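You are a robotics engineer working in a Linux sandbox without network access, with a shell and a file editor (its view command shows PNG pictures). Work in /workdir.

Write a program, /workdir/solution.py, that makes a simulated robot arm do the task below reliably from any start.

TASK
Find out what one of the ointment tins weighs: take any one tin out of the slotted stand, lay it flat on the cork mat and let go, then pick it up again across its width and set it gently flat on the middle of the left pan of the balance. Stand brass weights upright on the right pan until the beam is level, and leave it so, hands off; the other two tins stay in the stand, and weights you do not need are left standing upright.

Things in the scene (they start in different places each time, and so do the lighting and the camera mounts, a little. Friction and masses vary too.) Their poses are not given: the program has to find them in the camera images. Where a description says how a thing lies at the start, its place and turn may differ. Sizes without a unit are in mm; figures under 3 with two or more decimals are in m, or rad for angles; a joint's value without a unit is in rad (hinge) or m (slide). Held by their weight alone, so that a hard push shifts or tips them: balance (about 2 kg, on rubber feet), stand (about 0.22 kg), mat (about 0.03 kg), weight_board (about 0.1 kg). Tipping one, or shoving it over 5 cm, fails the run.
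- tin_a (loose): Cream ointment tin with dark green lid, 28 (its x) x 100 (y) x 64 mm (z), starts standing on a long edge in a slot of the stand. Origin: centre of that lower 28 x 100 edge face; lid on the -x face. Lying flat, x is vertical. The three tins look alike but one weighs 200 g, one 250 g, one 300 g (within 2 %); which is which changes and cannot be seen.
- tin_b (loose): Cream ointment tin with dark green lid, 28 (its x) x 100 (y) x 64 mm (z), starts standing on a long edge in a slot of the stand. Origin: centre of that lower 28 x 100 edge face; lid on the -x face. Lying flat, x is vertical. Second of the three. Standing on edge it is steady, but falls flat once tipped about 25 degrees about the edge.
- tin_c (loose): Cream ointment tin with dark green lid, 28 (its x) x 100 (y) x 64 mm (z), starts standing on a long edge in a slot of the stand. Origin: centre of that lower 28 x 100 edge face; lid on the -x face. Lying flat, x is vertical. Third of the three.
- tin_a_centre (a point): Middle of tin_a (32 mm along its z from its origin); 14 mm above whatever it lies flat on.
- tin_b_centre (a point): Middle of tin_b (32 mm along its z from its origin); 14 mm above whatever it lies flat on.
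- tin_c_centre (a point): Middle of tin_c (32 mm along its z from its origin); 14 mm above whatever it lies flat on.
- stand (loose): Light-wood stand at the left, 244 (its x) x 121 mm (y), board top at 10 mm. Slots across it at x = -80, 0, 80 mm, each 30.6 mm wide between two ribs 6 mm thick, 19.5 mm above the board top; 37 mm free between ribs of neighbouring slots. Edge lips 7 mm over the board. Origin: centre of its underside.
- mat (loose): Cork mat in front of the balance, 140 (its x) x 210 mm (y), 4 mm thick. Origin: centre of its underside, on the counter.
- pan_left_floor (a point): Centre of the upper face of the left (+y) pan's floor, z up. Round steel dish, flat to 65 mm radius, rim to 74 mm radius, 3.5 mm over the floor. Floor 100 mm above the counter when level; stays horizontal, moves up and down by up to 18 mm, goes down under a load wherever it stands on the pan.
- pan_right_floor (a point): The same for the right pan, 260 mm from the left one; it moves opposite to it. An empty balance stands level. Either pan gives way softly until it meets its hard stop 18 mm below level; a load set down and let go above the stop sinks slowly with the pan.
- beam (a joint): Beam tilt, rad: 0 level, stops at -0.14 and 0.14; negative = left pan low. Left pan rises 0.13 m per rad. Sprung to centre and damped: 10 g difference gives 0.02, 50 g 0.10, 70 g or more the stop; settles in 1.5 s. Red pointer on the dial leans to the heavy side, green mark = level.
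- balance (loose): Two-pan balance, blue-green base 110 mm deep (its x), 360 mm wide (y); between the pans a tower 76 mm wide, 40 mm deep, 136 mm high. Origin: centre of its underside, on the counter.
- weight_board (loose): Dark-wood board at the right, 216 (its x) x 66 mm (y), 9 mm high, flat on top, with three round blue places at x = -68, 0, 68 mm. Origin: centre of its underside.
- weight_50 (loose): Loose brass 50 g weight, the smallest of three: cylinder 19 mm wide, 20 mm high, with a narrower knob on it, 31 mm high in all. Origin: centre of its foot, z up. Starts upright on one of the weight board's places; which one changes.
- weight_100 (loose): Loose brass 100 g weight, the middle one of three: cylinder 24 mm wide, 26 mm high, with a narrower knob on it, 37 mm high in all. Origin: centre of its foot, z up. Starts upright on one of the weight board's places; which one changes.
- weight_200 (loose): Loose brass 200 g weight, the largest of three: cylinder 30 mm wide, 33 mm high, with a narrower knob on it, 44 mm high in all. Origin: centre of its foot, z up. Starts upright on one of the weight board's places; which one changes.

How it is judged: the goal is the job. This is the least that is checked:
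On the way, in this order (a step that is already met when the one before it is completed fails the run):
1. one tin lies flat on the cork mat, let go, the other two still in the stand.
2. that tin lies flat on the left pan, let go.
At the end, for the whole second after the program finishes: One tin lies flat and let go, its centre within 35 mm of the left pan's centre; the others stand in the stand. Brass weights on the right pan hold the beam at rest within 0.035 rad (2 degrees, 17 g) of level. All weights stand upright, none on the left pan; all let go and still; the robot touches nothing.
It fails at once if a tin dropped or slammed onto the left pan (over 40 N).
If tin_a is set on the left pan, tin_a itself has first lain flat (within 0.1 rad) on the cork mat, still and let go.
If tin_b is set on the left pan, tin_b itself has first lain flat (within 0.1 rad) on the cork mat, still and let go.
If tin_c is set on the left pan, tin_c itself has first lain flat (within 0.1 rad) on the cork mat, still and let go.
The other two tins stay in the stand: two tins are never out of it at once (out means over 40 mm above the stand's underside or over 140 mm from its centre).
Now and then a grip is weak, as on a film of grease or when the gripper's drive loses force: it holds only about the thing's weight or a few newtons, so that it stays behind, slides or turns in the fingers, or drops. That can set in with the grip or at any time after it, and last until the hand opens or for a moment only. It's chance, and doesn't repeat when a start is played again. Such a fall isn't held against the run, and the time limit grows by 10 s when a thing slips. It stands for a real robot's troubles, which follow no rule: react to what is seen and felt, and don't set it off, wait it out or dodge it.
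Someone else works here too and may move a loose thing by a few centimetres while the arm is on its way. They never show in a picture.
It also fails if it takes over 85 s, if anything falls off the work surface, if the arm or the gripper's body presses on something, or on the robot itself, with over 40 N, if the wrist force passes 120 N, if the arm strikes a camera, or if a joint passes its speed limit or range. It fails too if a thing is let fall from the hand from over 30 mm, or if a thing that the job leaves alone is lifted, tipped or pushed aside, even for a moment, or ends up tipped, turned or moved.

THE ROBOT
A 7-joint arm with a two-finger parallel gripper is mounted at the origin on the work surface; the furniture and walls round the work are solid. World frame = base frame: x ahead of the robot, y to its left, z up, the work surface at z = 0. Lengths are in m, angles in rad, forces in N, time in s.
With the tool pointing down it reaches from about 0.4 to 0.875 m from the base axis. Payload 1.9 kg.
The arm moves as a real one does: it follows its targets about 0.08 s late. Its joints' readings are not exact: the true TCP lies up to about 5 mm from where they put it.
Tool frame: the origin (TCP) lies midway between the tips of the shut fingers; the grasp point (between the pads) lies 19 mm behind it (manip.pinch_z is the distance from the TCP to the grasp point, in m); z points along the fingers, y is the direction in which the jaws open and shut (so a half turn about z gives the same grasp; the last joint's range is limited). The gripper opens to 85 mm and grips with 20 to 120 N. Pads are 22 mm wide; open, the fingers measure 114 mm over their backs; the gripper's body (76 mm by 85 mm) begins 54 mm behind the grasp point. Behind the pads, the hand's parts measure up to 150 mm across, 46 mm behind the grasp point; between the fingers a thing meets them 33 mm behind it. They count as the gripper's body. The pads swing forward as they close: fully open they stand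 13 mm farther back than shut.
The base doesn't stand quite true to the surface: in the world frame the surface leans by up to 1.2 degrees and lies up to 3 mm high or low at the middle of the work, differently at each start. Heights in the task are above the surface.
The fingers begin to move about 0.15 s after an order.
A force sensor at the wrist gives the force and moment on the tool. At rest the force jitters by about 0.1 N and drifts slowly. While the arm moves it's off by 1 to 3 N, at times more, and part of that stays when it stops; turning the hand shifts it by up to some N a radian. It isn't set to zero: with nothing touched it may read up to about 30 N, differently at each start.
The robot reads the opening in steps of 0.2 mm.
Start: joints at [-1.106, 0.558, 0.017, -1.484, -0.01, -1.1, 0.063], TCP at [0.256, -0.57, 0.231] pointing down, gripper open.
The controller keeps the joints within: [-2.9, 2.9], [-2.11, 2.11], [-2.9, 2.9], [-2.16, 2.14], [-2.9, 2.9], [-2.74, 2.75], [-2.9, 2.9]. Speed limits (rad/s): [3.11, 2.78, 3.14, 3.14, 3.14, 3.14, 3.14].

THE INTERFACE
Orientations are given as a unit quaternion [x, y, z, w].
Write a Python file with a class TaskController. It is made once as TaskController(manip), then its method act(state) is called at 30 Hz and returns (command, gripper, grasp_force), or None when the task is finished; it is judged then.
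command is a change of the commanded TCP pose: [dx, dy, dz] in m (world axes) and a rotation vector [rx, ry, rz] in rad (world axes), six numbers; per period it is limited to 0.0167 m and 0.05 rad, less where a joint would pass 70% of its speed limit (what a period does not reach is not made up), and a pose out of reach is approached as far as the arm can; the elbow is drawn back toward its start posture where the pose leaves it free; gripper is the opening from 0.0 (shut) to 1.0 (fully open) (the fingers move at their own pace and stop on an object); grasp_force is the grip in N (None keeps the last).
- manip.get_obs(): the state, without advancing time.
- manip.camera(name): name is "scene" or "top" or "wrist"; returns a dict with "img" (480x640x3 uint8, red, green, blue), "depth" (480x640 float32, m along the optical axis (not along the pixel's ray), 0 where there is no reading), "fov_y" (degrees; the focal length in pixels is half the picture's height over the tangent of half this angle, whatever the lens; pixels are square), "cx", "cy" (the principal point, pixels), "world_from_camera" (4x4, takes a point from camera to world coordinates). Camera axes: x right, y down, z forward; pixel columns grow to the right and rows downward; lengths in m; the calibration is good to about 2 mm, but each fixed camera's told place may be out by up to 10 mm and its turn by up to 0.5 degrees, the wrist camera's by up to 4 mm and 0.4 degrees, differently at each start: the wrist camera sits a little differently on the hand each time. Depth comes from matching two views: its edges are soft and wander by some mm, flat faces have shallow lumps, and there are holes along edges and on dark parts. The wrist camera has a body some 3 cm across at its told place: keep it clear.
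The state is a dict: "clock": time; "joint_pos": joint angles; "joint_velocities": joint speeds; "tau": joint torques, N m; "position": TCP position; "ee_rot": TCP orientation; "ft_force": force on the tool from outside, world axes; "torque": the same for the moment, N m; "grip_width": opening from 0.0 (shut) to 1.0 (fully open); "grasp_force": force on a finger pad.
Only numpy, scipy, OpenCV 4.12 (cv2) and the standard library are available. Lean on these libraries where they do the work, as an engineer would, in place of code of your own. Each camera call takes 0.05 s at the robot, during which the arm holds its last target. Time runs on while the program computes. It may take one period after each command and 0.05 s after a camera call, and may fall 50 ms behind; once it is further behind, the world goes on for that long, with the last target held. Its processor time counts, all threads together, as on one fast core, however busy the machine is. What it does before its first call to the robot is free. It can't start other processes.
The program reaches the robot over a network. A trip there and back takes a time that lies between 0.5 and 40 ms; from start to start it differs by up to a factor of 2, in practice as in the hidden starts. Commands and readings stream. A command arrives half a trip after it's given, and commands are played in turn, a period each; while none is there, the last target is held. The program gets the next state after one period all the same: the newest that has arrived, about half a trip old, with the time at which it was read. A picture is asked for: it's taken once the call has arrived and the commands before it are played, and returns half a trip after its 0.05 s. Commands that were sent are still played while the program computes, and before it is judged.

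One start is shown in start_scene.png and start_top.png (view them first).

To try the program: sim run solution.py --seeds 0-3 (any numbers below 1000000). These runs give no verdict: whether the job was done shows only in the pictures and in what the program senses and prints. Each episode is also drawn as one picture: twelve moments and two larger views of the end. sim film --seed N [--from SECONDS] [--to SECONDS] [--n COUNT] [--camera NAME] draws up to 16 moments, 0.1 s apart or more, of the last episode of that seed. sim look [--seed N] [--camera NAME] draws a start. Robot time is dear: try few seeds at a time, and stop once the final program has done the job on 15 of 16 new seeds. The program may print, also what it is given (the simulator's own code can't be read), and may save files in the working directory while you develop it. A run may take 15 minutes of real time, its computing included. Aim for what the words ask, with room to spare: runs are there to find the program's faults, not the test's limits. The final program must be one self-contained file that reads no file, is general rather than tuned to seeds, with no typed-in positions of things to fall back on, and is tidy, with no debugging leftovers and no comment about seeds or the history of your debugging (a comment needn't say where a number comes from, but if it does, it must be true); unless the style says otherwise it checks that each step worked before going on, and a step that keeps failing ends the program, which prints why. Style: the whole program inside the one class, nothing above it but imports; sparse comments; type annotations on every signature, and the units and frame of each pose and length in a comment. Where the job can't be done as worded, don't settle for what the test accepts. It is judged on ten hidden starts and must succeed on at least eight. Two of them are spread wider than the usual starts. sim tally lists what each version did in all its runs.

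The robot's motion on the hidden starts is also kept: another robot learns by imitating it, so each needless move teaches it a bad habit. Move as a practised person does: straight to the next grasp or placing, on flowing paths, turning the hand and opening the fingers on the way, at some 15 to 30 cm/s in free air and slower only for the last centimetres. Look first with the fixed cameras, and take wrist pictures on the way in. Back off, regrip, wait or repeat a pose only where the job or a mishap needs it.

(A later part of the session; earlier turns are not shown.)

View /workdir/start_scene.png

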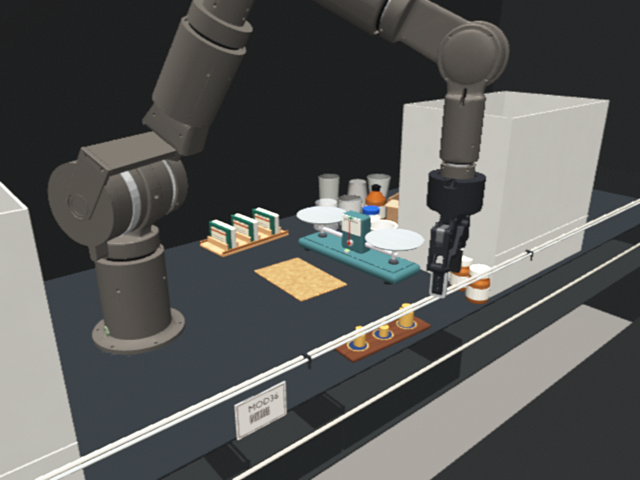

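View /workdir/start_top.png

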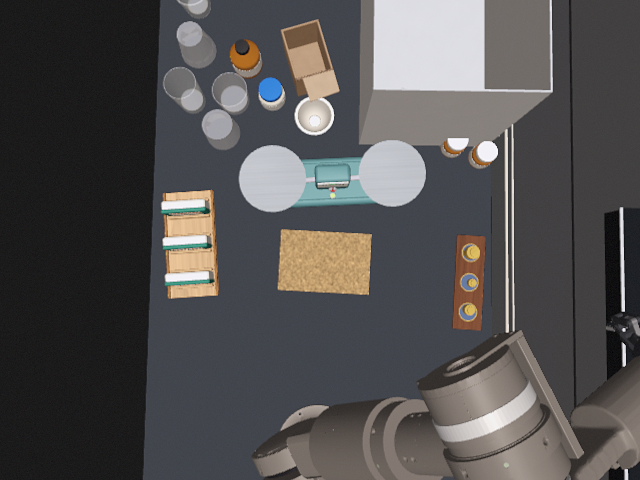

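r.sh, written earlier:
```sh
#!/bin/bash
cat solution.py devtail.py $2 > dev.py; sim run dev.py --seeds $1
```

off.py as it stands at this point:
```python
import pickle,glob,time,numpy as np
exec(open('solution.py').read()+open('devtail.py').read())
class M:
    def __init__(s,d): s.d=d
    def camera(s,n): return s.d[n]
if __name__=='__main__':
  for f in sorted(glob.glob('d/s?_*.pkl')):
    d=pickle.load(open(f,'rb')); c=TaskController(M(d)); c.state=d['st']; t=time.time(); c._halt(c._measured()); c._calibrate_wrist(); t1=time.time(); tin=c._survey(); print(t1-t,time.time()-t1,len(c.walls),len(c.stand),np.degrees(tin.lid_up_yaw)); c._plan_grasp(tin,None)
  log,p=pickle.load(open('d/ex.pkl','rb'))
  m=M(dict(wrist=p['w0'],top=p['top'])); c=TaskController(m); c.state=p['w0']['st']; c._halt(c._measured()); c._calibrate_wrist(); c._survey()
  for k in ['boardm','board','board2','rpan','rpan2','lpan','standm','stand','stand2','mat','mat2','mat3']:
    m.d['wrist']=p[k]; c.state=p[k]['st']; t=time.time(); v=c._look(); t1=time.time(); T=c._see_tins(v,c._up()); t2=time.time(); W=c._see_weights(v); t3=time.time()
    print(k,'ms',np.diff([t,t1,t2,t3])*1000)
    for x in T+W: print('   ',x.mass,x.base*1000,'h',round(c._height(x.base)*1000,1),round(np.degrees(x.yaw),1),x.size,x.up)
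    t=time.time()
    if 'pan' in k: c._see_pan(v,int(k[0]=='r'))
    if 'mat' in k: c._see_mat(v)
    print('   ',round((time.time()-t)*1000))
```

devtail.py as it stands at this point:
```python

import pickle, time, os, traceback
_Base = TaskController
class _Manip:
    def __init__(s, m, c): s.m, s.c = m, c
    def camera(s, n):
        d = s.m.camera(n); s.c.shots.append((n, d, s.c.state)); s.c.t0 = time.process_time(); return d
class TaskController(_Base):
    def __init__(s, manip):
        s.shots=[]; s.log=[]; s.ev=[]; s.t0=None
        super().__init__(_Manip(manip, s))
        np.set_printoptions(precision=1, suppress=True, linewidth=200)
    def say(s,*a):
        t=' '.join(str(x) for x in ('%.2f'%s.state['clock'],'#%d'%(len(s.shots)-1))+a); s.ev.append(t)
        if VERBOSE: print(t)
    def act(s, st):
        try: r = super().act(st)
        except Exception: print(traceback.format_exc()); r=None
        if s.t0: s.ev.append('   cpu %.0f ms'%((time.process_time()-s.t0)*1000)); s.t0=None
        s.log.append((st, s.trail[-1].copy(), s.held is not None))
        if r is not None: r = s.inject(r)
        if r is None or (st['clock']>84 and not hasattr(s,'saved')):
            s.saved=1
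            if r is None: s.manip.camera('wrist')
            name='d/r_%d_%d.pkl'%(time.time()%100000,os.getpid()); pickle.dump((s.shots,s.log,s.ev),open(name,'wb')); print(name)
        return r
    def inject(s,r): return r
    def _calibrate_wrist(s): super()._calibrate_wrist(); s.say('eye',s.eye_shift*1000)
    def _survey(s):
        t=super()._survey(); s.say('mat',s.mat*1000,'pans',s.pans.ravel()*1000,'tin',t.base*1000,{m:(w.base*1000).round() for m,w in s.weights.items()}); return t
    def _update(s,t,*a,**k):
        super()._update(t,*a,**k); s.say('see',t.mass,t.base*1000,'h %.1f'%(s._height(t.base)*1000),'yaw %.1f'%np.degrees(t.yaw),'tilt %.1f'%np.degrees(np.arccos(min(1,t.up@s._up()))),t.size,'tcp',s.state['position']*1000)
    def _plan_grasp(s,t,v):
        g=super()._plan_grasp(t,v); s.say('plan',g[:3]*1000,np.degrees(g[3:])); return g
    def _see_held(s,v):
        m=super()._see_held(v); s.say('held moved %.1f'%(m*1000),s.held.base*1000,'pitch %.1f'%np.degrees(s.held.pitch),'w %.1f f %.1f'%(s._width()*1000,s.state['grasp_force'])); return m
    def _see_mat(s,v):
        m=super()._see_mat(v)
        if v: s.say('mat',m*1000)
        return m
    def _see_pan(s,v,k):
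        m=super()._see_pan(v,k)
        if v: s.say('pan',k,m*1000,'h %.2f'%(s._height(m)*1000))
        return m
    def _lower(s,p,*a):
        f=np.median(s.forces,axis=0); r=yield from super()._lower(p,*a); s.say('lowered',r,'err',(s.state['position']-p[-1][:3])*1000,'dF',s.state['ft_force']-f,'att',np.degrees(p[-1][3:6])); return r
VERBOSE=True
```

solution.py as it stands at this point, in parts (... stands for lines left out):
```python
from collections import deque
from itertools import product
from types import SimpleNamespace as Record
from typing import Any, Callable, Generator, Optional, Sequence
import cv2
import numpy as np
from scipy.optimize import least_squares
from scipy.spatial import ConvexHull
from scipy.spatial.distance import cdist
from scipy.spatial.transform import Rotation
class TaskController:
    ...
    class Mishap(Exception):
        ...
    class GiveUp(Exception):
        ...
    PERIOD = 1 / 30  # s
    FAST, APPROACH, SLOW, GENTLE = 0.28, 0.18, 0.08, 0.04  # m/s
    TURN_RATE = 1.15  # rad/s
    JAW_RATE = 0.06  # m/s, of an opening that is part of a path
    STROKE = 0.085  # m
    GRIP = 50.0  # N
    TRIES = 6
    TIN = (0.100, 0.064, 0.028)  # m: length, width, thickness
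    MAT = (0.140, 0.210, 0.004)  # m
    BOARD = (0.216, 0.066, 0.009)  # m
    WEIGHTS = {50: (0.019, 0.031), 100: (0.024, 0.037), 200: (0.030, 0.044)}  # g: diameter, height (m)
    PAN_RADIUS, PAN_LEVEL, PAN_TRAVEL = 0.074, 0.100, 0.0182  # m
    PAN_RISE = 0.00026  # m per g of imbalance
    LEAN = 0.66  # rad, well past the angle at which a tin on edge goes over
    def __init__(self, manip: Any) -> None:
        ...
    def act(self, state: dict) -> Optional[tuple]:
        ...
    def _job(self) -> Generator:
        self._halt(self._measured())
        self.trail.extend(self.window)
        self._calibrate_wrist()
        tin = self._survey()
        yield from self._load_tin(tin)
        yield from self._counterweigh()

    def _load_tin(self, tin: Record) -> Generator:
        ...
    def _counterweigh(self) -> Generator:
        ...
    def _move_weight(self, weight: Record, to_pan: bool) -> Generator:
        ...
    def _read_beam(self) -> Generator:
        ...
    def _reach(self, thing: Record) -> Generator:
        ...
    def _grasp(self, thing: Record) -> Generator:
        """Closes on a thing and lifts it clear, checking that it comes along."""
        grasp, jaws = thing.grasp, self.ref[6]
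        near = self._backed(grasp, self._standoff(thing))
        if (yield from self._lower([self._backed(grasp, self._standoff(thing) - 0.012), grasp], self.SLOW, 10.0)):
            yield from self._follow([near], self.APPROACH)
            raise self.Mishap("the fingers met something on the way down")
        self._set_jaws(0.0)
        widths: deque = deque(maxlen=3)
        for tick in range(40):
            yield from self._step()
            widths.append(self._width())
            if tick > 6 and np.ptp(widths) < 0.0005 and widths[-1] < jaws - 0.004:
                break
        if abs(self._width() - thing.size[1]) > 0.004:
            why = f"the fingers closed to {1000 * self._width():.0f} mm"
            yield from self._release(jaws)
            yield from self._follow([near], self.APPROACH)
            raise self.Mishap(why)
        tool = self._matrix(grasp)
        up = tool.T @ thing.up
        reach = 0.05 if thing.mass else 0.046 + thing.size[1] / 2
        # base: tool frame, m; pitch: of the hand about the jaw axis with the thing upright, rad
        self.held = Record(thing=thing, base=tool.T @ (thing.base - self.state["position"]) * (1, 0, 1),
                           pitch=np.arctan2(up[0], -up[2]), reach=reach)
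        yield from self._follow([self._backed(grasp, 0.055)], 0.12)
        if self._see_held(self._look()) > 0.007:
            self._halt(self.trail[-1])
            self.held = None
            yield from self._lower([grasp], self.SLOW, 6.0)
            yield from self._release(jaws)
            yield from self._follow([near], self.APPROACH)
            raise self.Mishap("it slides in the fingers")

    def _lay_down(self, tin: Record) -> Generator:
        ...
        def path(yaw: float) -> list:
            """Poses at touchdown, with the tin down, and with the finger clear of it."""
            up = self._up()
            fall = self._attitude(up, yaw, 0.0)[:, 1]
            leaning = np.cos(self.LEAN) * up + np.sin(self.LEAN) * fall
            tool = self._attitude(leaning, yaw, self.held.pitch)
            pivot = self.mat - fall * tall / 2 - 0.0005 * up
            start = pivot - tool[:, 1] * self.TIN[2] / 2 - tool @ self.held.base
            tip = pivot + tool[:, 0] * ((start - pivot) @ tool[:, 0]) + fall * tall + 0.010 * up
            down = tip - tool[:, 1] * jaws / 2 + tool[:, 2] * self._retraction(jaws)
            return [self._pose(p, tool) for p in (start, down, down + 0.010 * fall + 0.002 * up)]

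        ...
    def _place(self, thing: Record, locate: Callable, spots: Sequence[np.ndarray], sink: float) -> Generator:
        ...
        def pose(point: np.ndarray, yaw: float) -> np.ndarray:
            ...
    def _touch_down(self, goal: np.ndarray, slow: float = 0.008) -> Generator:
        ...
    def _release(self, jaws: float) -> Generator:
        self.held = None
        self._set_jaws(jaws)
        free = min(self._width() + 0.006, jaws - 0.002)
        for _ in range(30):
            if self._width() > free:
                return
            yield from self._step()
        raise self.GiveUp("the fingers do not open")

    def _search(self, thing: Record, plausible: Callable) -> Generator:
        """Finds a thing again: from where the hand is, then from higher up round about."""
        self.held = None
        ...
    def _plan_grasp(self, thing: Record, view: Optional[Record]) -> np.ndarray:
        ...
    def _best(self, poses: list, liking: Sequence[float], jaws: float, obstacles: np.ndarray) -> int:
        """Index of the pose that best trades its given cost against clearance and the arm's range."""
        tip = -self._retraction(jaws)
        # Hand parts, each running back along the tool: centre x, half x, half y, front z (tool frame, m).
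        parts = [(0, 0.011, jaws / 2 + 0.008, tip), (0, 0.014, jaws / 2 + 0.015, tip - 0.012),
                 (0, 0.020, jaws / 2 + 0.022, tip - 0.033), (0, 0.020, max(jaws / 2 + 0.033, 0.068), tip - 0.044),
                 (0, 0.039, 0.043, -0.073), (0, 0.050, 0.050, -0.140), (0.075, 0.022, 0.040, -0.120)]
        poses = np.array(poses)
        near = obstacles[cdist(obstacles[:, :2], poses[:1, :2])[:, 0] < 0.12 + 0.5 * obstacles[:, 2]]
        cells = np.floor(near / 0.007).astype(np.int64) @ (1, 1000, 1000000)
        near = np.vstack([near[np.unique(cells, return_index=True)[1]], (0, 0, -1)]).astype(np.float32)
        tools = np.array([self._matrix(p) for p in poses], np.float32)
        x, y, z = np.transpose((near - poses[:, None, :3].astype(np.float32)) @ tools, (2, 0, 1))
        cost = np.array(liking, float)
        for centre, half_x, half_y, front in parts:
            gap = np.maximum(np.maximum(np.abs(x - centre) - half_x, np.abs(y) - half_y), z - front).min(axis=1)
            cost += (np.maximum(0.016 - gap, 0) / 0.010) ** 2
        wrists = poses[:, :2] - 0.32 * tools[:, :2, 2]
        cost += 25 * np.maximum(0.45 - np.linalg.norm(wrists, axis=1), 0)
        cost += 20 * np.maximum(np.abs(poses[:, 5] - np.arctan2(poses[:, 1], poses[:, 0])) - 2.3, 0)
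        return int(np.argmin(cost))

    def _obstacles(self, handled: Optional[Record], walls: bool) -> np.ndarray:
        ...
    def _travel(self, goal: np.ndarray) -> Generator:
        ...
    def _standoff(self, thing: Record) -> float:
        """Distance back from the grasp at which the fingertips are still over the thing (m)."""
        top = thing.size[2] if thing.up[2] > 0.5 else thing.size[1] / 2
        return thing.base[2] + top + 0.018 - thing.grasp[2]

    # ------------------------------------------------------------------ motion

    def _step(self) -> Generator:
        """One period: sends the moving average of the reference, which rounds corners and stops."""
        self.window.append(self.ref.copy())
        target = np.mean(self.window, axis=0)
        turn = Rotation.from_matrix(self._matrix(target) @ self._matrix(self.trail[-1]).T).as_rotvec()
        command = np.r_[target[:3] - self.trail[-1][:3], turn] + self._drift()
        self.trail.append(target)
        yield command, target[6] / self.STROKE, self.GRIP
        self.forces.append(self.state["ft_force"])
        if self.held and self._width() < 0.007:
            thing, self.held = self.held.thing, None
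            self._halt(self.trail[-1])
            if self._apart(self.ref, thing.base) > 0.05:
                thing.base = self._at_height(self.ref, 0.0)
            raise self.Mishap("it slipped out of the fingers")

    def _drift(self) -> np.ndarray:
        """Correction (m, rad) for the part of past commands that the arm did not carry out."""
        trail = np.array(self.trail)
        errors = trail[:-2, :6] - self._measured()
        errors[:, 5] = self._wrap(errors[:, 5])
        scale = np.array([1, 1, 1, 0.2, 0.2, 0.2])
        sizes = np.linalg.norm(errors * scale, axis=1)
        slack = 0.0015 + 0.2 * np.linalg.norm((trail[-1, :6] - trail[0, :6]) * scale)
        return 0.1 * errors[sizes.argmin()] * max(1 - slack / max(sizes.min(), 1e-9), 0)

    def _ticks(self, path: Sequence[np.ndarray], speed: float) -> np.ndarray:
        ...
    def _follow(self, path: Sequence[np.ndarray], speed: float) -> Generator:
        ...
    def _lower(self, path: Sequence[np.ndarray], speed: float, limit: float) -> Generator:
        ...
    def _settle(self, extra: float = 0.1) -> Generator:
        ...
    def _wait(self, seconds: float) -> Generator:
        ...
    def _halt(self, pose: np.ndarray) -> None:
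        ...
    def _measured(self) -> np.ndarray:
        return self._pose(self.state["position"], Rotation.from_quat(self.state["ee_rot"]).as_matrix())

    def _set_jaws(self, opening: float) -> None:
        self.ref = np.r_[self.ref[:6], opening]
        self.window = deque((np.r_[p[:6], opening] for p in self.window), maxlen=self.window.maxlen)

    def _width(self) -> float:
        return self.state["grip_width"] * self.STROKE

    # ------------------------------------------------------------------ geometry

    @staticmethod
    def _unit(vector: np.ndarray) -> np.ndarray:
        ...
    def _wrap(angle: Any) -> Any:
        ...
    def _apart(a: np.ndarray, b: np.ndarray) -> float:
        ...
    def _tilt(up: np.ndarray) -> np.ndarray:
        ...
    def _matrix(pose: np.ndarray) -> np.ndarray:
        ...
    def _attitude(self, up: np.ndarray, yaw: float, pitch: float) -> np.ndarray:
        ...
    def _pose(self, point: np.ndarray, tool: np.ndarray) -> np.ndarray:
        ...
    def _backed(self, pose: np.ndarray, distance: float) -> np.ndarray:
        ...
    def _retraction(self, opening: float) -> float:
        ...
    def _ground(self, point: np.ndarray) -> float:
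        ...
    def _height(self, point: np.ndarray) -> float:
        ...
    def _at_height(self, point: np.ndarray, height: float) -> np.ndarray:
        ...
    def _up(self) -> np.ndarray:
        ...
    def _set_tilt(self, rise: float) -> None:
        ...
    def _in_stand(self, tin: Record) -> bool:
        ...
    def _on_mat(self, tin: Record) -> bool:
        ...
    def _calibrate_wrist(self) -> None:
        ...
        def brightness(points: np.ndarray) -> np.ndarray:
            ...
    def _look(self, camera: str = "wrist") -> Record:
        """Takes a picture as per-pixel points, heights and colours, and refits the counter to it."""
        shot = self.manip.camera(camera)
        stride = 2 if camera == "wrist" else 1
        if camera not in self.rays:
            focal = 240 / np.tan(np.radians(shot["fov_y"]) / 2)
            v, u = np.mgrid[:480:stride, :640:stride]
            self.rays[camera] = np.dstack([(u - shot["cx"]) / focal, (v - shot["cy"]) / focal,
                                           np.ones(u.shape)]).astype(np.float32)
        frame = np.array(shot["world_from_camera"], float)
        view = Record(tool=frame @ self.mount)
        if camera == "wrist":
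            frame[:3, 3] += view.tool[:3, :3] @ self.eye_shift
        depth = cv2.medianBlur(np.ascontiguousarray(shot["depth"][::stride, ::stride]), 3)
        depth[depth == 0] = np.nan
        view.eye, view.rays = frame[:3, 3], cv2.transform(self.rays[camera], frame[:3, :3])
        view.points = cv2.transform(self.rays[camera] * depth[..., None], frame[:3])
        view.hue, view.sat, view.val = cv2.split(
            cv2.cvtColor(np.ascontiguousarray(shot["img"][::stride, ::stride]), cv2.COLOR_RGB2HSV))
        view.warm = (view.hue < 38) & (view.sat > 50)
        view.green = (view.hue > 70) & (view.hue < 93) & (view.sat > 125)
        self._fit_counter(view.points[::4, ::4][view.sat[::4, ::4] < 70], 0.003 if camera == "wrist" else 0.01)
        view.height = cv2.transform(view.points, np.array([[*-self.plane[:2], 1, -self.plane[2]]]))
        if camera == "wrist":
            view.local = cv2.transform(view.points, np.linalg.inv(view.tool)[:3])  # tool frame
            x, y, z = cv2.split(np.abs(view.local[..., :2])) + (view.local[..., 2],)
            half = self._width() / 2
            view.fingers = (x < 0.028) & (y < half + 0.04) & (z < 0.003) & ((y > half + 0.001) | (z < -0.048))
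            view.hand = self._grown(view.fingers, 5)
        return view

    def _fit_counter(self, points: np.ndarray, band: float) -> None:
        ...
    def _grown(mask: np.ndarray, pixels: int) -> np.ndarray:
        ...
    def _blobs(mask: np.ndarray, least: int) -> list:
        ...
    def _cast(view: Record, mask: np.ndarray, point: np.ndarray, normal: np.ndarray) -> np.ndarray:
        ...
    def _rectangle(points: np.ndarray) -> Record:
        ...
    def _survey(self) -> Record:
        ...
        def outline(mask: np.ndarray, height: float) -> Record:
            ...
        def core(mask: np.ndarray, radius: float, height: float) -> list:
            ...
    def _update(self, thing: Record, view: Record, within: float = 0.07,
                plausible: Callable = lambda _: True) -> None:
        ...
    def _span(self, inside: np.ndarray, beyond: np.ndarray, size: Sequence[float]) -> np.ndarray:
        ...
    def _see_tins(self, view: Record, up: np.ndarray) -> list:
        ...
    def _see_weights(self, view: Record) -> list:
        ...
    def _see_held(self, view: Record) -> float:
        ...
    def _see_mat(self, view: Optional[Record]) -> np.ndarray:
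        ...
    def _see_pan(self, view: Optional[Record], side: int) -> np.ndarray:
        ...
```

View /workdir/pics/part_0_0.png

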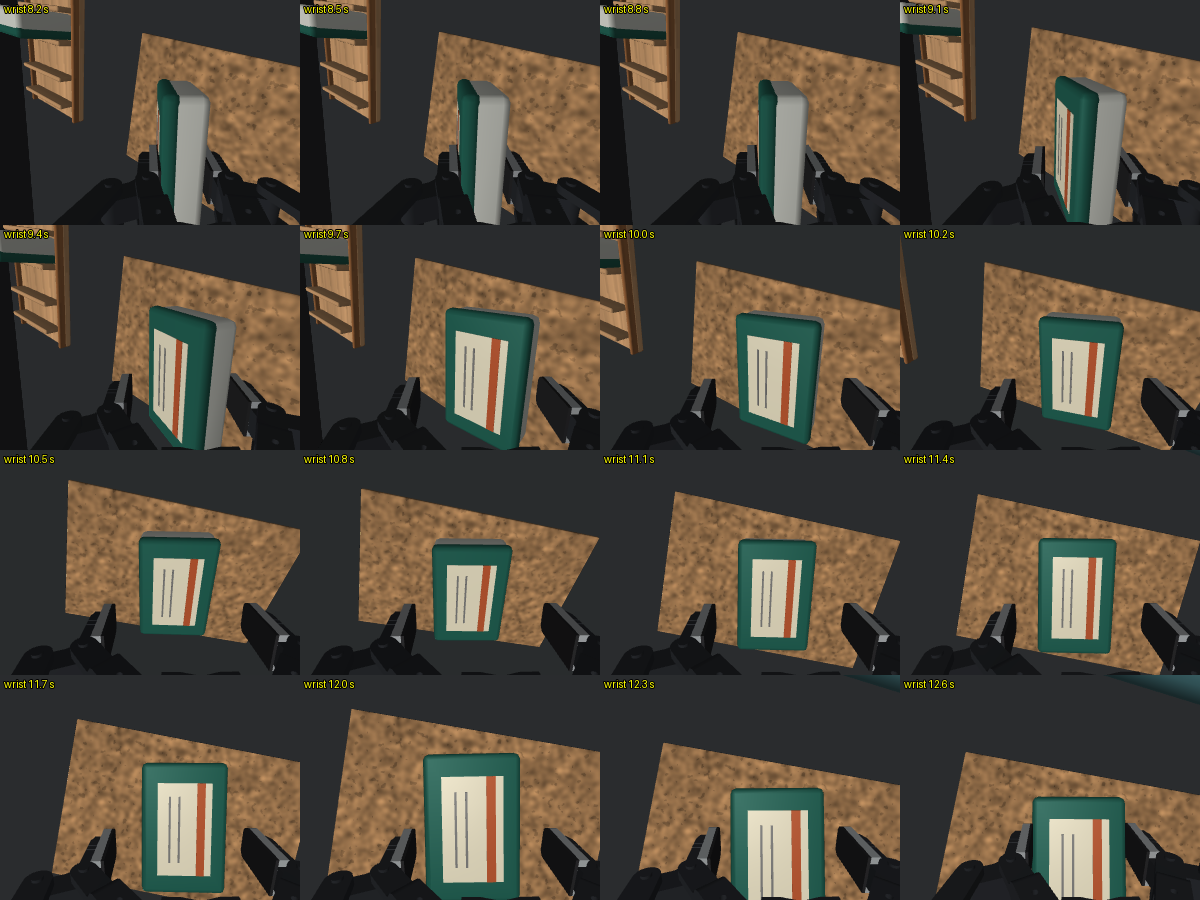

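```bash
cd /workdir; cat > ed.py <<'E'
s=open('solution.py').read()
def rep(a,b,n=1):
    global s
    assert s.count(a)==n,(a,s.count(a)); s=s.replace(a,b)
def save(): open('solution.py','w').write(s)
def block(a,b,new):
    global s
    i=s.index(a); j=s.index(b,i); s=s[:i]+new+s[j:]
E
python3 - <<'E'
exec(open('ed.py').read())
rep('''            view.fingers = (x < 0.028) & (y < half + 0.04) & (z < 0.003) & ((y > half + 0.001) | (z < -0.048))
''','''            pads = (x < 0.024) & (y > half + 0.001) & (y < half + 0.04) & (z < 0.003)
            view.fingers = pads | ((x < 0.045) & (y < 0.085) & (z < -0.048))
''')
rep("cost += 25 * np.maximum(0.45","cost += 80 * np.maximum(0.452")
rep("tall / 2 - 0.0005 * up","tall / 2 - 0.002 * up")
rep('''        self.forces.append(self.state["ft_force"])
''','''        self.forces.append(self.state["ft_force"])
        if np.linalg.norm(self.forces[-1] - self.forces[0]) > 30:
            self.forces = deque([self.forces[-1]] * 8, maxlen=8)
            self._halt(self.trail[0])
            raise self.Mishap("the hand ran into something")
''')
save()
s=open('devtail.py').read()
s=s.replace("s.c.shots.append((n, d, s.c.state));","s.c.shots.append(0); pickle.dump(('shot',n,d,s.c.state),s.c.f); s.c.f.flush();")
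s=s.replace("s.t0=None\n        super","s.t0=None; s.name='d/r_%d_%d.pkl'%(time.time()%100000,os.getpid()); s.f=open(s.name,'wb'); print(s.name)\n        super")
s=s.replace("s.ev.append(t)","pickle.dump(('ev',t),s.f)")
s=s.replace("s.ev.append('   cpu %.0f ms'%((time.process_time()-s.t0)*1000))","pickle.dump(('cpu',time.process_time()-s.t0),s.f)")
s=s.replace("s.log.append((st, s.trail[-1].copy(), s.held is not None))","pickle.dump(('log',st, s.trail[-1].copy(), s.held is not None),s.f); s.f.flush()")
i=s.index("        if r is None or (st"); j=s.index("        return r\n")
s=s[:i]+s[j:]
open('devtail.py','w').write(s)
E
cat > ld.py <<'E'
import pickle,numpy as np,cv2
np.set_printoptions(precision=1,suppress=True,linewidth=200)
def load(n):
    f=open(n,'rb'); o={'shot':[],'ev':[],'cpu':[],'log':[]}
    while 1:
        try: r=pickle.load(f)
        except Exception: break
        o[r[0]].append(r[1:])
    return o
def sheet(o,idx=None,cols=5,sc=.6):
    idx=idx or range(len(o['shot'])); ims=[]
    for i in idx:
        im=cv2.resize(o['shot'][i][1]['img'][...,::-1],None,fx=sc,fy=sc); cv2.putText(im,'%d t=%.1f'%(i,o['shot'][i][2]['clock']),(5,20),0,.6,(0,255,255),2); ims.append(im)
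    while len(ims)%cols: ims.append(ims[0]*0)
    cv2.imwrite('o.png',np.vstack([np.hstack(ims[i:i+cols]) for i in range(0,len(ims),cols)]))
E
./r.sh 0
```

```text
seed 0: ran (13.84 s)
  peaks (forces smoothed over 0.04 s; joint_speed as a share of its limit): {'wrist_N': 113.42, 'joint_speed': 0.7}
  printed:
    d/r_19572_1276.pkl
    0.00 #0 eye [ 1.8 -3.   2.8]
    0.00 #1 mat [413.   20.4  16.3] pans [ 627.3  102.2  113.2  593.1 -157.5  110.6] tin [396.7 273.8  24.8] {50: array([ 556., -332.,   18.]), 100: array([ 421., -327.,   18.]), 200: array([ 488., -329.,   18.])}
    0.00 #1 plan [396.7 273.5  57.9] [ 0.6 -0.  92.2]
    3.23 #2 see 0 [386.1 275.5  16.3] h 9.1 yaw 93.4 tilt 0.0 (0.1, 0.028, 0.064) tcp [382.6 198.1 192.3]
    3.23 #2 plan [386.1 275.   49.4] [ 0.9  0.1 93.4]
    3.86 #3 see 0 [386.5 276.3  15.9] h 9.1 yaw 92.4 tilt 0.0 (0.1, 0.028, 0.064) tcp [391.2 278.1 145.2]
    4.92 #3 lowered False err [-0.2 -0.6  0.9] dF [ 0.1 -0.1 -0.5] att [ 0.9  0.1 93.4]
    5.85 #4 held moved 0.5 [ 1.8  0.  34.4] pitch 0.1 w 27.3 f 49.4
    7.31 #5 mat [410.7  21.6   7.2]
    7.31 #5 held moved 0.0 [ 1.8  0.  34.4] pitch 0.1 w 27.3 f 49.5
    8.44 #5 lowered False err [ 0.9 -0.3  1.4] dF [ 0.  0. -0.] att [37.8  8.  12.8]
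    9.61 #5 plan [409.4  21.3   8.9] [-1.7 10.8 12.9]
    10.51 #6 see 0 [413.3  24.9   7.6] h 4.2 yaw 12.4 tilt 0.0 (0.1, 0.064, 0.028) tcp [419.4  25.6  62.1]
    10.51 #6 plan [415.5  25.3  10.5] [  5.4 -19.8  12.3]
    11.11 #7 see 0 [412.6  24.3   7.8] h 4.1 yaw 12.2 tilt 0.0 (0.1, 0.064, 0.028) tcp [415.8  24.4  59. ]
    12.07 #7 lowered False err [ -6.2 -11.9   3. ] dF [-0.4 -0.3 -2.7] att [  5.4 -19.8  12.3]
    Tin: the hand ran into something.
    Stopped: the hand ran into something.
seed 0 drawn, picture: /workdir/pics/film_9_0.png
1 run
```

```bash
cd /workdir; cat > rp.py <<'E'
import sys
from ld import *
exec(open('solution.py').read()+open('devtail.py').read())
import off
def replay(fn,k):
    o=load(fn); S=o['shot']; m=off.M(dict(wrist=S[0][1],top=S[1][1])); c=TaskController(m); os.remove(c.name); c.state=S[0][2]; c._halt(c._measured()); c._calibrate_wrist(); tin=c._survey()
    for i in range(2,k+1):
        m.d[S[i][0]]=S[i][1]; c.state=S[i][2]; v=c._look(S[i][0])
    c._halt(c._measured()); return o,c,v,tin
E
cat > t.py <<'E'
from rp import *
o,c,v,tin=replay('d/r_19572_1276.pkl',6)
tin.base=c.mat; c._update(tin,v)
P=v.points[~v.hand&(v.height>.015)]
l=(P-tin.base)@c._attitude(tin.up,tin.yaw,0); own=(np.abs(l+(0,0,.014))<np.array(tin.size)/2+.009).all(1)
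print(own.sum(),(~own).sum()); print(l[~own][::20]*1000)
ob=c._obstacles(tin,True); d=np.hypot(*(ob-tin.base)[:,:2].T); print(ob[np.argsort(d)[:12]]*1000)
E
python3 t.py
```

```text
d/r_19592_1307.pkl
0.00 #0 eye [ 1.8 -3.   2.8]
0.00 #1 mat [413.   20.4  16.3] pans [ 627.3  102.2  113.2  593.1 -157.5  110.6] tin [396.7 273.8  24.8] {50: array([ 556., -332.,   18.]), 100: array([ 421., -327.,   18.]), 200: array([ 488., -329.,   18.])}
10.51 #6 see 0 [413.3  24.9   7.6] h 4.2 yaw 12.4 tilt 0.0 (0.1, 0.064, 0.028) tcp [419.4  25.6  62.1]
8851 414
[[ 17.3  42.3 -72.9]
 [ 19.5  41.1 -80.3]
 [ 19.4  41.6 -81.7]
 [ 17.1  42.  -80.8]
 [  9.4 -42.8 -76.5]
 [ 11.3  42.  -77.1]
 [ 18.3  42.6 -85. ]
 [ 19.9  42.5 -88. ]
 [-26.6 -48.3 -46. ]
 [ -2.2 -43.8 -70.7]
 [-19.2 -47.2 -55.2]
 [-63.2 -55.3 -14. ]
 [-65.3 -21.5 -12.5]
 [  9.8 -43.  -85.3]
 [ 14.4  42.5 -87.5]
 [ 10.8  42.4 -84.9]
 [ 12.8  42.4 -87.5]
 [ 14.3  42.7 -89.5]
 [  4.2 -42.5 -83.7]
 [ 17.6  42.1 -94.5]
 [ 15.8  42.2 -94.2]]
[[557.7  76.9 117.2]
 [554.4  89.3 117.2]
 [563.2  65.2 117.2]
 [553.3 102.2 117.2]
 [570.6  54.6 117.2]
 [554.4 115.  117.2]
 [579.7  45.5 117.2]
 [557.7 127.5 117.2]
 [587.9  -5.6 138.9]
 [590.3  13.3 138.9]
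 [590.3  38.1 117.2]
 [585.4 -24.4 138.9]]
```

```bash
cd /workdir; python3 - <<'E'
from ld import *
o=load('d/r_19572_1276.pkl')
for st,tg,h in o['log']:
    if 11.3<st['clock']<13.2: print('%.2f'%st['clock'],tg[:3]*1000,st['position']*1000,np.degrees(st['joint_pos']).round(),st['ft_force'],'%.1f %.0f'%(st['grip_width']*85,st['grasp_force']))
print(np.array(o['cpu']).ravel()*1000)
E
```

```text
11.33 [403.1  21.6  47.1] [413.8  21.   58. ] [  23.   36.  -26. -123.   49.  -24.  -55.] [ -4.    3.3 -14.9] 84.9 0
11.37 [403.2  21.7  45.2] [413.4  23.   57.4] [  24.   36.  -27. -123.   52.  -24.  -59.] [ -4.    4.  -14.9] 84.9 0
11.40 [403.6  21.8  43.1] [412.5  23.9  57. ] [  25.   37.  -29. -123.   56.  -25.  -63.] [ -4.1   3.9 -15.1] 84.9 0
11.43 [404.2  21.9  40.7] [411.6  23.7  56.4] [  26.   38.  -31. -123.   60.  -26.  -67.] [ -4.2   3.1 -15.7] 84.9 0
11.47 [405.   22.1  38.2] [410.8  23.1  55.5] [  27.   39.  -34. -123.   64.  -27.  -71.] [ -3.7   3.3 -15.4] 84.9 0
11.50 [405.9  22.3  35.7] [410.   22.2  54.1] [  28.   40.  -36. -123.   68.  -28.  -74.] [ -4.3   3.6 -16.2] 84.9 0
11.53 [406.7  22.5  33.2] [409.3  20.7  52. ] [  28.   41.  -38. -123.   71.  -30.  -78.] [ -4.7   3.2 -14.9] 84.9 0
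11.57 [407.6  22.7  30.7] [408.8  19.1  49.3] [  29.   43.  -40. -123.   74.  -31.  -80.] [ -5.2   3.3 -14.5] 84.9 0
11.60 [408.5  23.   28.2] [408.7  18.5  46.2] [  30.   44.  -41. -123.   76.  -32.  -83.] [ -4.9   2.3 -14.8] 84.9 0
11.63 [409.4  23.2  25.7] [409.   20.2  43.2] [  30.   45.  -43. -123.   79.  -33.  -85.] [ -4.2   1.9 -13.7] 84.9 0
11.67 [410.3  23.5  23.2] [409.6  23.6  40.6] [  31.   47.  -44. -123.   81.  -35.  -87.] [ -4.1   2.7 -14.5] 84.9 0
11.70 [411.2  23.7  20.7] [410.1  27.1  38.6] [  32.   49.  -47. -123.   85.  -38.  -90.] [ -4.5   3.8 -14.6] 84.9 0
11.73 [412.   23.9  18.5] [410.3  28.9  37.1] [  34.   51.  -50. -123.   88.  -42.  -92.] [ -2.8   4.3 -14.7] 84.9 0
11.77 [412.7  24.1  16.6] [409.9  28.4  35.5] [  35.   54.  -54. -123.   90.  -46.  -93.] [ -4.1   3.7 -14.6] 84.9 0
11.80 [413.3  24.3  14.9] [408.9  26.6  33.5] [  36.   57.  -57. -123.   92.  -50.  -95.] [ -4.4   3.8 -14.3] 84.9 0
11.83 [413.8  24.4  13.5] [407.6  24.7  31.3] [  37.   61.  -61. -123.   94.  -54.  -95.] [ -4.9   2.9 -14.9] 84.9 0
11.87 [414.2  24.5  12.4] [406.5  23.3  28.7] [  38.   64.  -64. -123.   96.  -58.  -96.] [ -5.4   3.2 -14.9] 84.9 0
11.90 [414.5  24.6  11.6] [405.8  22.4  26.2] [  39.   68.  -67. -123.   98.  -62.  -96.] [ -3.9   3.2 -15.2] 84.9 0
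11.93 [414.7  24.7  11. ] [405.8  21.9  24. ] [  40.   71.  -70. -123.   99.  -66.  -96.] [ -3.1   3.4 -14.9] 84.9 0
11.97 [414.8  24.7  10.8] [406.3  20.8  21.8] [  40.   75.  -73. -123.  101.  -70.  -96.] [ -3.8   4.5 -15.3] 84.9 0
12.00 [414.8  24.7  10.8] [407.   18.1  19.2] [  40.   78.  -75. -123.  102.  -73.  -97.] [ -3.5   3.4 -15.8] 84.9 0
12.03 [414.8  24.7  10.8] [407.6  14.8  16.4] [  40.   80.  -76. -123.  103.  -75.  -97.] [ -4.6   2.2 -16.2] 84.9 0
12.07 [414.8  24.7  10.8] [408.6  12.8  13.8] [  40.   81.  -77. -123.  104.  -76.  -97.] [ -4.2   2.2 -16.2] 84.9 0
12.10 [414.8  24.7  10.8] [410.3  13.3  12.2] [  40.   82.  -77. -123.  105.  -77.  -97.] [ -4.4   3.2 -16.8] 84.9 0
12.13 [414.8  24.7  10.8] [412.9  15.4  11.9] [  40.   82.  -77. -123.  105.  -77.  -97.] [ -4.4   3.5 -17.7] 84.9 0
12.17 [414.8  24.7  10.8] [416.3  18.   13. ] [  40.   82.  -77. -123.  106.  -77.  -98.] [ -4.    3.4 -17.1] 84.9 0
12.20 [414.8  24.7  10.8] [419.8  20.5  14.8] [  40.   82.  -77. -123.  106.  -78.  -98.] [ -3.6   2.9 -14.3] 84.9 0
12.23 [414.8  24.7  10.8] [423.2  22.7  17. ] [  40.   81.  -77. -123.  107.  -78.  -98.] [ -4.    4.2 -15.1] 84.9 0
12.27 [414.8  24.7  10.8] [426.2  24.6  19. ] [  40.   81.  -77. -123.  107.  -78.  -98.] [ -3.9   4.8 -15.7] 84.5 0
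12.30 [414.8  24.7  10.8] [428.9  26.   20.7] [  40.   81.  -77. -123.  108.  -78.  -98.] [ -4.    4.4 -15.7] 80.6 0
12.33 [414.8  24.7  10.8] [431.2  27.   21.9] [  40.   81.  -77. -123.  108.  -78.  -98.] [ -3.5   4.6 -14.7] 76.3 0
12.37 [414.8  24.7  10.8] [432.8  27.5  22.4] [  40.   81.  -77. -123.  109.  -79.  -99.] [ -3.6   4.5 -16.1] 71.8 0
12.40 [414.8  24.7  10.8] [434.5  27.8  22.7] [  40.   81.  -77. -123.  109.  -79.  -99.] [ -4.4   4.4 -16.3] 67.1 0
12.43 [414.8  24.7  10.8] [435.7  28.1  23. ] [  40.   81.  -77. -123.  109.  -79.  -99.] [-26.6   3.8  39.6] 62.5 42
12.47 [414.8  24.7  10.8] [436.   28.1  22.9] [  40.   81.  -77. -123.  109.  -79.  -99.] [-26.    1.9  55.7] 62.5 50
12.50 [414.8  24.7  10.8] [436.   28.1  22.8] [  40.   81.  -77. -123.  109.  -79.  -99.] [-32.4   2.8  73.2] 62.5 51
[24. 12.  8. 12.  8. 12.  4.]
```

```bash
cd /workdir; python3 - <<'E'
exec(open('ed.py').read())
rep('''            pads = (x < 0.024) & (y > half + 0.001) & (y < half + 0.04) & (z < 0.003)
            view.fingers = pads | ((x < 0.045) & (y < 0.085) & (z < -0.048))
            view.hand = self._grown(view.fingers, 5)
''','''            between = (x < 0.024) & (y < half + 0.04) & (z < 0.003)
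            view.fingers = (between & (y > half + 0.001)) | ((x < 0.045) & (y < 0.085) & (z < -0.048))
            view.hand = self._grown(view.fingers | (between & (y > half - 0.005)), 5)
''')
rep("def _step(self) ->","def _step(self, free: bool = True) ->")
rep("turn] + self._drift()","turn] + self._drift() * free")
rep("return 0.1 * errors","return 0.06 * errors")
rep("slack = 0.0015 +","slack = 0.002 +")
rep('''        if np.linalg.norm(self.forces[-1] - self.forces[0]) > 30:
            self.forces = deque([self.forces[-1]] * 8, maxlen=8)
            self._halt(self.trail[0])
''','''        was_pressing, self.pressing = self.pressing, np.linalg.norm(self._tool_force() - self.force_zero) > 38
        if self.pressing and not was_pressing and free:
            self._halt(self.trail[0])
''')
rep('''        self.trail.extend(self.window)
''','''        self.trail.extend(self.window)
        self.force_zero, self.pressing = self._tool_force(), False
''')
rep('''    def _width(self)''','''    def _tool_force(self) -> np.ndarray:
        """Wrist force in the tool frame, in which the sensor's offset stays the same (N)."""
        return Rotation.from_quat(self.state["ee_rot"]).apply(self.state["ft_force"], inverse=True)

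    def _width(self)''')
rep('''        self._set_jaws(0.0)
''','''        for _ in range(30):
            if np.linalg.norm(self.state["position"] - grasp[:3]) < 0.0035:
                break
            yield from self._step()
        else:
            yield from self._follow([near], self.APPROACH)
            raise self.Mishap("the arm does not get to the grasp")
        self._set_jaws(0.0)
''')
rep('''            yield from self._step()
            widths''','''            yield from self._step(free=False)
            widths''')
rep('''                return
            yield from self._step()
        raise''','''                return
            yield from self._step(free=False)
        raise''')
save()
E
./r.sh 0
```

```text
seed 0: ran (43.48 s)
  peaks (forces smoothed over 0.04 s; joint_speed as a share of its limit): {'wrist_N': 29.01, 'joint_speed': 0.53}
  printed:
    d/r_19620_1354.pkl
    0.00 #0 eye [ 1.8 -3.   2.8]
    0.00 #1 mat [413.   20.4  16.3] pans [ 627.3  102.2  113.2  593.1 -157.5  110.6] tin [396.7 273.8  24.8] {50: array([ 556., -332.,   18.]), 100: array([ 421., -327.,   18.]), 200: array([ 488., -329.,   18.])}
    0.00 #1 plan [396.7 273.5  57.9] [ 0.6 -0.  92.2]
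    3.23 #2 see 0 [386.1 275.5  16.3] h 9.1 yaw 93.4 tilt 0.0 (0.1, 0.028, 0.064) tcp [382.6 198.1 192.3]
    3.23 #2 plan [386.1 275.   49.4] [ 0.9  0.1 93.4]
    3.86 #3 see 0 [386.5 276.3  15.9] h 9.1 yaw 92.4 tilt 0.0 (0.1, 0.028, 0.064) tcp [391.2 278.1 145.2]
    4.92 #3 lowered False err [-0.2 -0.6  0.9] dF [ 0.1 -0.1 -0.5] att [ 0.9  0.1 93.4]
    5.85 #4 held moved 0.5 [ 1.8  0.  34.4] pitch 0.1 w 27.3 f 49.4
    7.31 #5 mat [410.6  21.2   7.2]
    7.31 #5 held moved 0.0 [ 1.8  0.  34.4] pitch 0.1 w 27.3 f 49.5
    8.44 #5 lowered False err [ 0.7 -0.5  1.4] dF [ 0.  0. -0.] att [37.8  8.  12.8]
    9.61 #5 plan [409.3  20.9   8.9] [-1.7 10.8 12.9]
    10.51 #6 see 0 [412.9  24.3   7.6] h 4.2 yaw 12.3 tilt 0.0 (0.1, 0.064, 0.028) tcp [419.   25.1  62.1]
    10.51 #6 plan [411.6  24.    9.3] [-1.3 11.  12.4]
    11.64 #6 lowered False err [-0.1 -0.5  1.2] dF [0.4 0.  0.1] att [-1.3 11.  12.4]
    12.54 #7 held moved 0.9 [0.6 0.  2.1] pitch -11.5 w 62.7 f 55.3
    13.70 #8 pan 0 [619.2 104.3 105.5] h 100.33
    13.70 #8 held moved 85.5 [47.7 -0.  84.3] pitch -11.5 w 62.7 f 55.3
    15.22 #8 lowered False err [-0.2 -0.3  2.2] dF [-0.   0.3  0.1] att [-1.3 11.1 12.5]
    15.93 #9 see 0 [593.6  98.5  89.1] h 84.1 yaw 14.4 tilt 0.0 (0.1, 0.064, 0.028) tcp [592.8  95.6 215.7]
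    15.93 #9 plan [592.9  98.4  90.1] [-0.2  5.4 14.5]
    16.98 #10 see 0 [593.9  98.   89. ] h 83.9 yaw 15.9 tilt 0.0 (0.1, 0.064, 0.028) tcp [603.6  95.1 155.6]
    16.98 #10 plan [593.9  98.   89.4] [ 1.2 -0.1 15.9]
    18.12 #10 lowered False err [-0.9 -0.   0.8] dF [-0.3 -0.2 -0.9] att [ 1.2 -0.1 15.9]
    19.02 #11 held moved 50.6 [47.8  0.  45. ] pitch -0.0 w 62.7 f 56.0
    19.95 #11 lowered False err [-0.1  0.3  1. ] dF [ 0.2 -1.   1.5] att [ 1.2 -0.1 15.9]
    Tin: it slides in the fingers.
    20.78 #12 see 0 [593.6  99.2  89.1] h 84.0 yaw 15.8 tilt 0.0 (0.1, 0.064, 0.028) tcp [592.9  97.1 133.9]
    20.78 #12 plan [593.6  99.1  89.5] [ 1.1 -0.1 15.8]
    21.24 #13 see 0 [593.4  99.2  89.1] h 84.0 yaw 15.9 tilt 0.0 (0.1, 0.064, 0.028) tcp [592.8  97.1 141.8]
    21.24 #13 plan [592.8  99.   90.2] [-0.5  5.4 16. ]
    22.37 #13 lowered False err [0.9 0.3 2.2] dF [-0.4  0.9  0.5] att [-0.5  5.4 16. ]
    23.27 #14 held moved 47.0 [49.2  0.  41.9] pitch -5.7 w 62.7 f 56.1
    24.19 #14 lowered False err [-0.1 -0.1  1.1] dF [ 0.7 -0.1  2.8] att [-0.5  5.4 16. ]
    Tin: it slides in the fingers.
    25.02 #15 see 0 [593.  100.   88.9] h 83.9 yaw 16.3 tilt 0.0 (0.1, 0.064, 0.028) tcp [595.7 100.6 133.5]
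    25.02 #15 plan [593.  100.   89.4] [ 1.1 -0.1 16.3]
    25.52 #16 see 0 [593.5  99.9  89.1] h 84.0 yaw 16.2 tilt 0.0 (0.1, 0.064, 0.028) tcp [598.4 100.1 145.5]
    25.52 #16 plan [593.5  99.9  89.5] [ 1.1 -0.1 16.2]
    26.66 #16 lowered False err [-1.2  0.3  0.3] dF [-0.2  0.7  0.1] att [ 1.1 -0.1 16.2]
    27.56 #17 held moved 50.5 [47.7  0.  45.1] pitch 0.0 w 62.7 f 56.3
    28.48 #17 lowered False err [-0.4  0.2  0.7] dF [-0.2 -0.4  0.8] att [ 1.1 -0.1 16.2]
    Tin: it slides in the fingers.
    29.32 #18 see 0 [593.3 101.4  89.1] h 84.0 yaw 15.9 tilt 0.0 (0.1, 0.064, 0.028) tcp [591.6 100.  133.4]
    29.32 #18 plan [593.3 101.4  89.6] [ 1.1 -0.1 15.9]
    29.77 #19 see 0 [593.5 102.   89.2] h 84.0 yaw 17.0 tilt 0.0 (0.1, 0.064, 0.028) tcp [591.8 100.2 141.3]
    29.77 #19 plan [593.5 102.   89.6] [ 1.1 -0.1 17. ]
    30.90 #19 lowered False err [-0.8 -0.5  0.5] dF [ 0.1 -0.6  0.5] att [ 1.1 -0.1 17. ]
    31.80 #20 held moved 50.1 [47.2  0.  44.9] pitch 0.0 w 62.7 f 55.2
    32.73 #20 lowered False err [-0.4  1.2  0.6] dF [-0.4 -0.4  4.5] att [ 1.1 -0.1 17. ]
    Tin: it slides in the fingers.
    33.57 #21 see 0 [593.3 104.   89.1] h 84.0 yaw 16.7 tilt 0.0 (0.1, 0.064, 0.028) tcp [591.6 102.3 133.3]
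    33.57 #21 plan [593.3 104.   89.6] [ 1.1 -0.1 16.7]
    34.03 #22 see 0 [593.4 104.4  89.2] h 84.0 yaw 16.9 tilt 0.0 (0.1, 0.064, 0.028) tcp [591.8 103.  141.2]
    34.03 #22 plan [593.4 104.3  89.6] [ 1.1 -0.1 16.9]
    35.16 #22 lowered False err [-0.6 -1.2  0.6] dF [ 0.2 -0.2 -0.3] att [ 1.1 -0.1 16.9]
    36.06 #23 held moved 50.0 [46.9  0.  45.1] pitch 0.0 w 62.7 f 55.3
    36.98 #23 lowered False err [-0.4  0.6  0.6] dF [-0.   0.7  5.5] att [ 1.1 -0.1 16.9]
    Tin: it slides in the fingers.
    37.82 #24 see 0 [593.5 105.9  89.2] h 84.0 yaw 16.0 tilt 0.0 (0.1, 0.064, 0.028) tcp [591.5 105.3 133.2]
    37.82 #24 plan [593.5 105.9  89.6] [ 1.1 -0.1 16. ]
    38.27 #25 see 0 [593.4 106.   89.2] h 84.0 yaw 15.4 tilt 0.0 (0.1, 0.064, 0.028) tcp [592.  106.  141.1]
    38.27 #25 plan [593.4 106.   89.6] [ 1.1 -0.1 15.4]
    39.41 #25 lowered False err [-0.7 -0.4  0.5] dF [ 0.2  0.1 -0.1] att [ 1.1 -0.1 15.4]
    40.31 #26 held moved 49.9 [46.8  0.  44.8] pitch -0.0 w 62.7 f 55.2
    41.24 #26 lowered False err [-0.6  1.2  0.6] dF [-0.2 -0.1  4.4] att [ 1.1 -0.1 15.4]
    Tin: it slides in the fingers.
    42.08 #27 see 0 [593.4 108.1  89.2] h 83.9 yaw 15.7 tilt 0.0 (0.1, 0.064, 0.028) tcp [591.8 105.4 133.4]
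    Stopped: the tin could not be brought onto the left pan.
seed 0 drawn, picture: /workdir/pics/film_10_0.png
1 run
```

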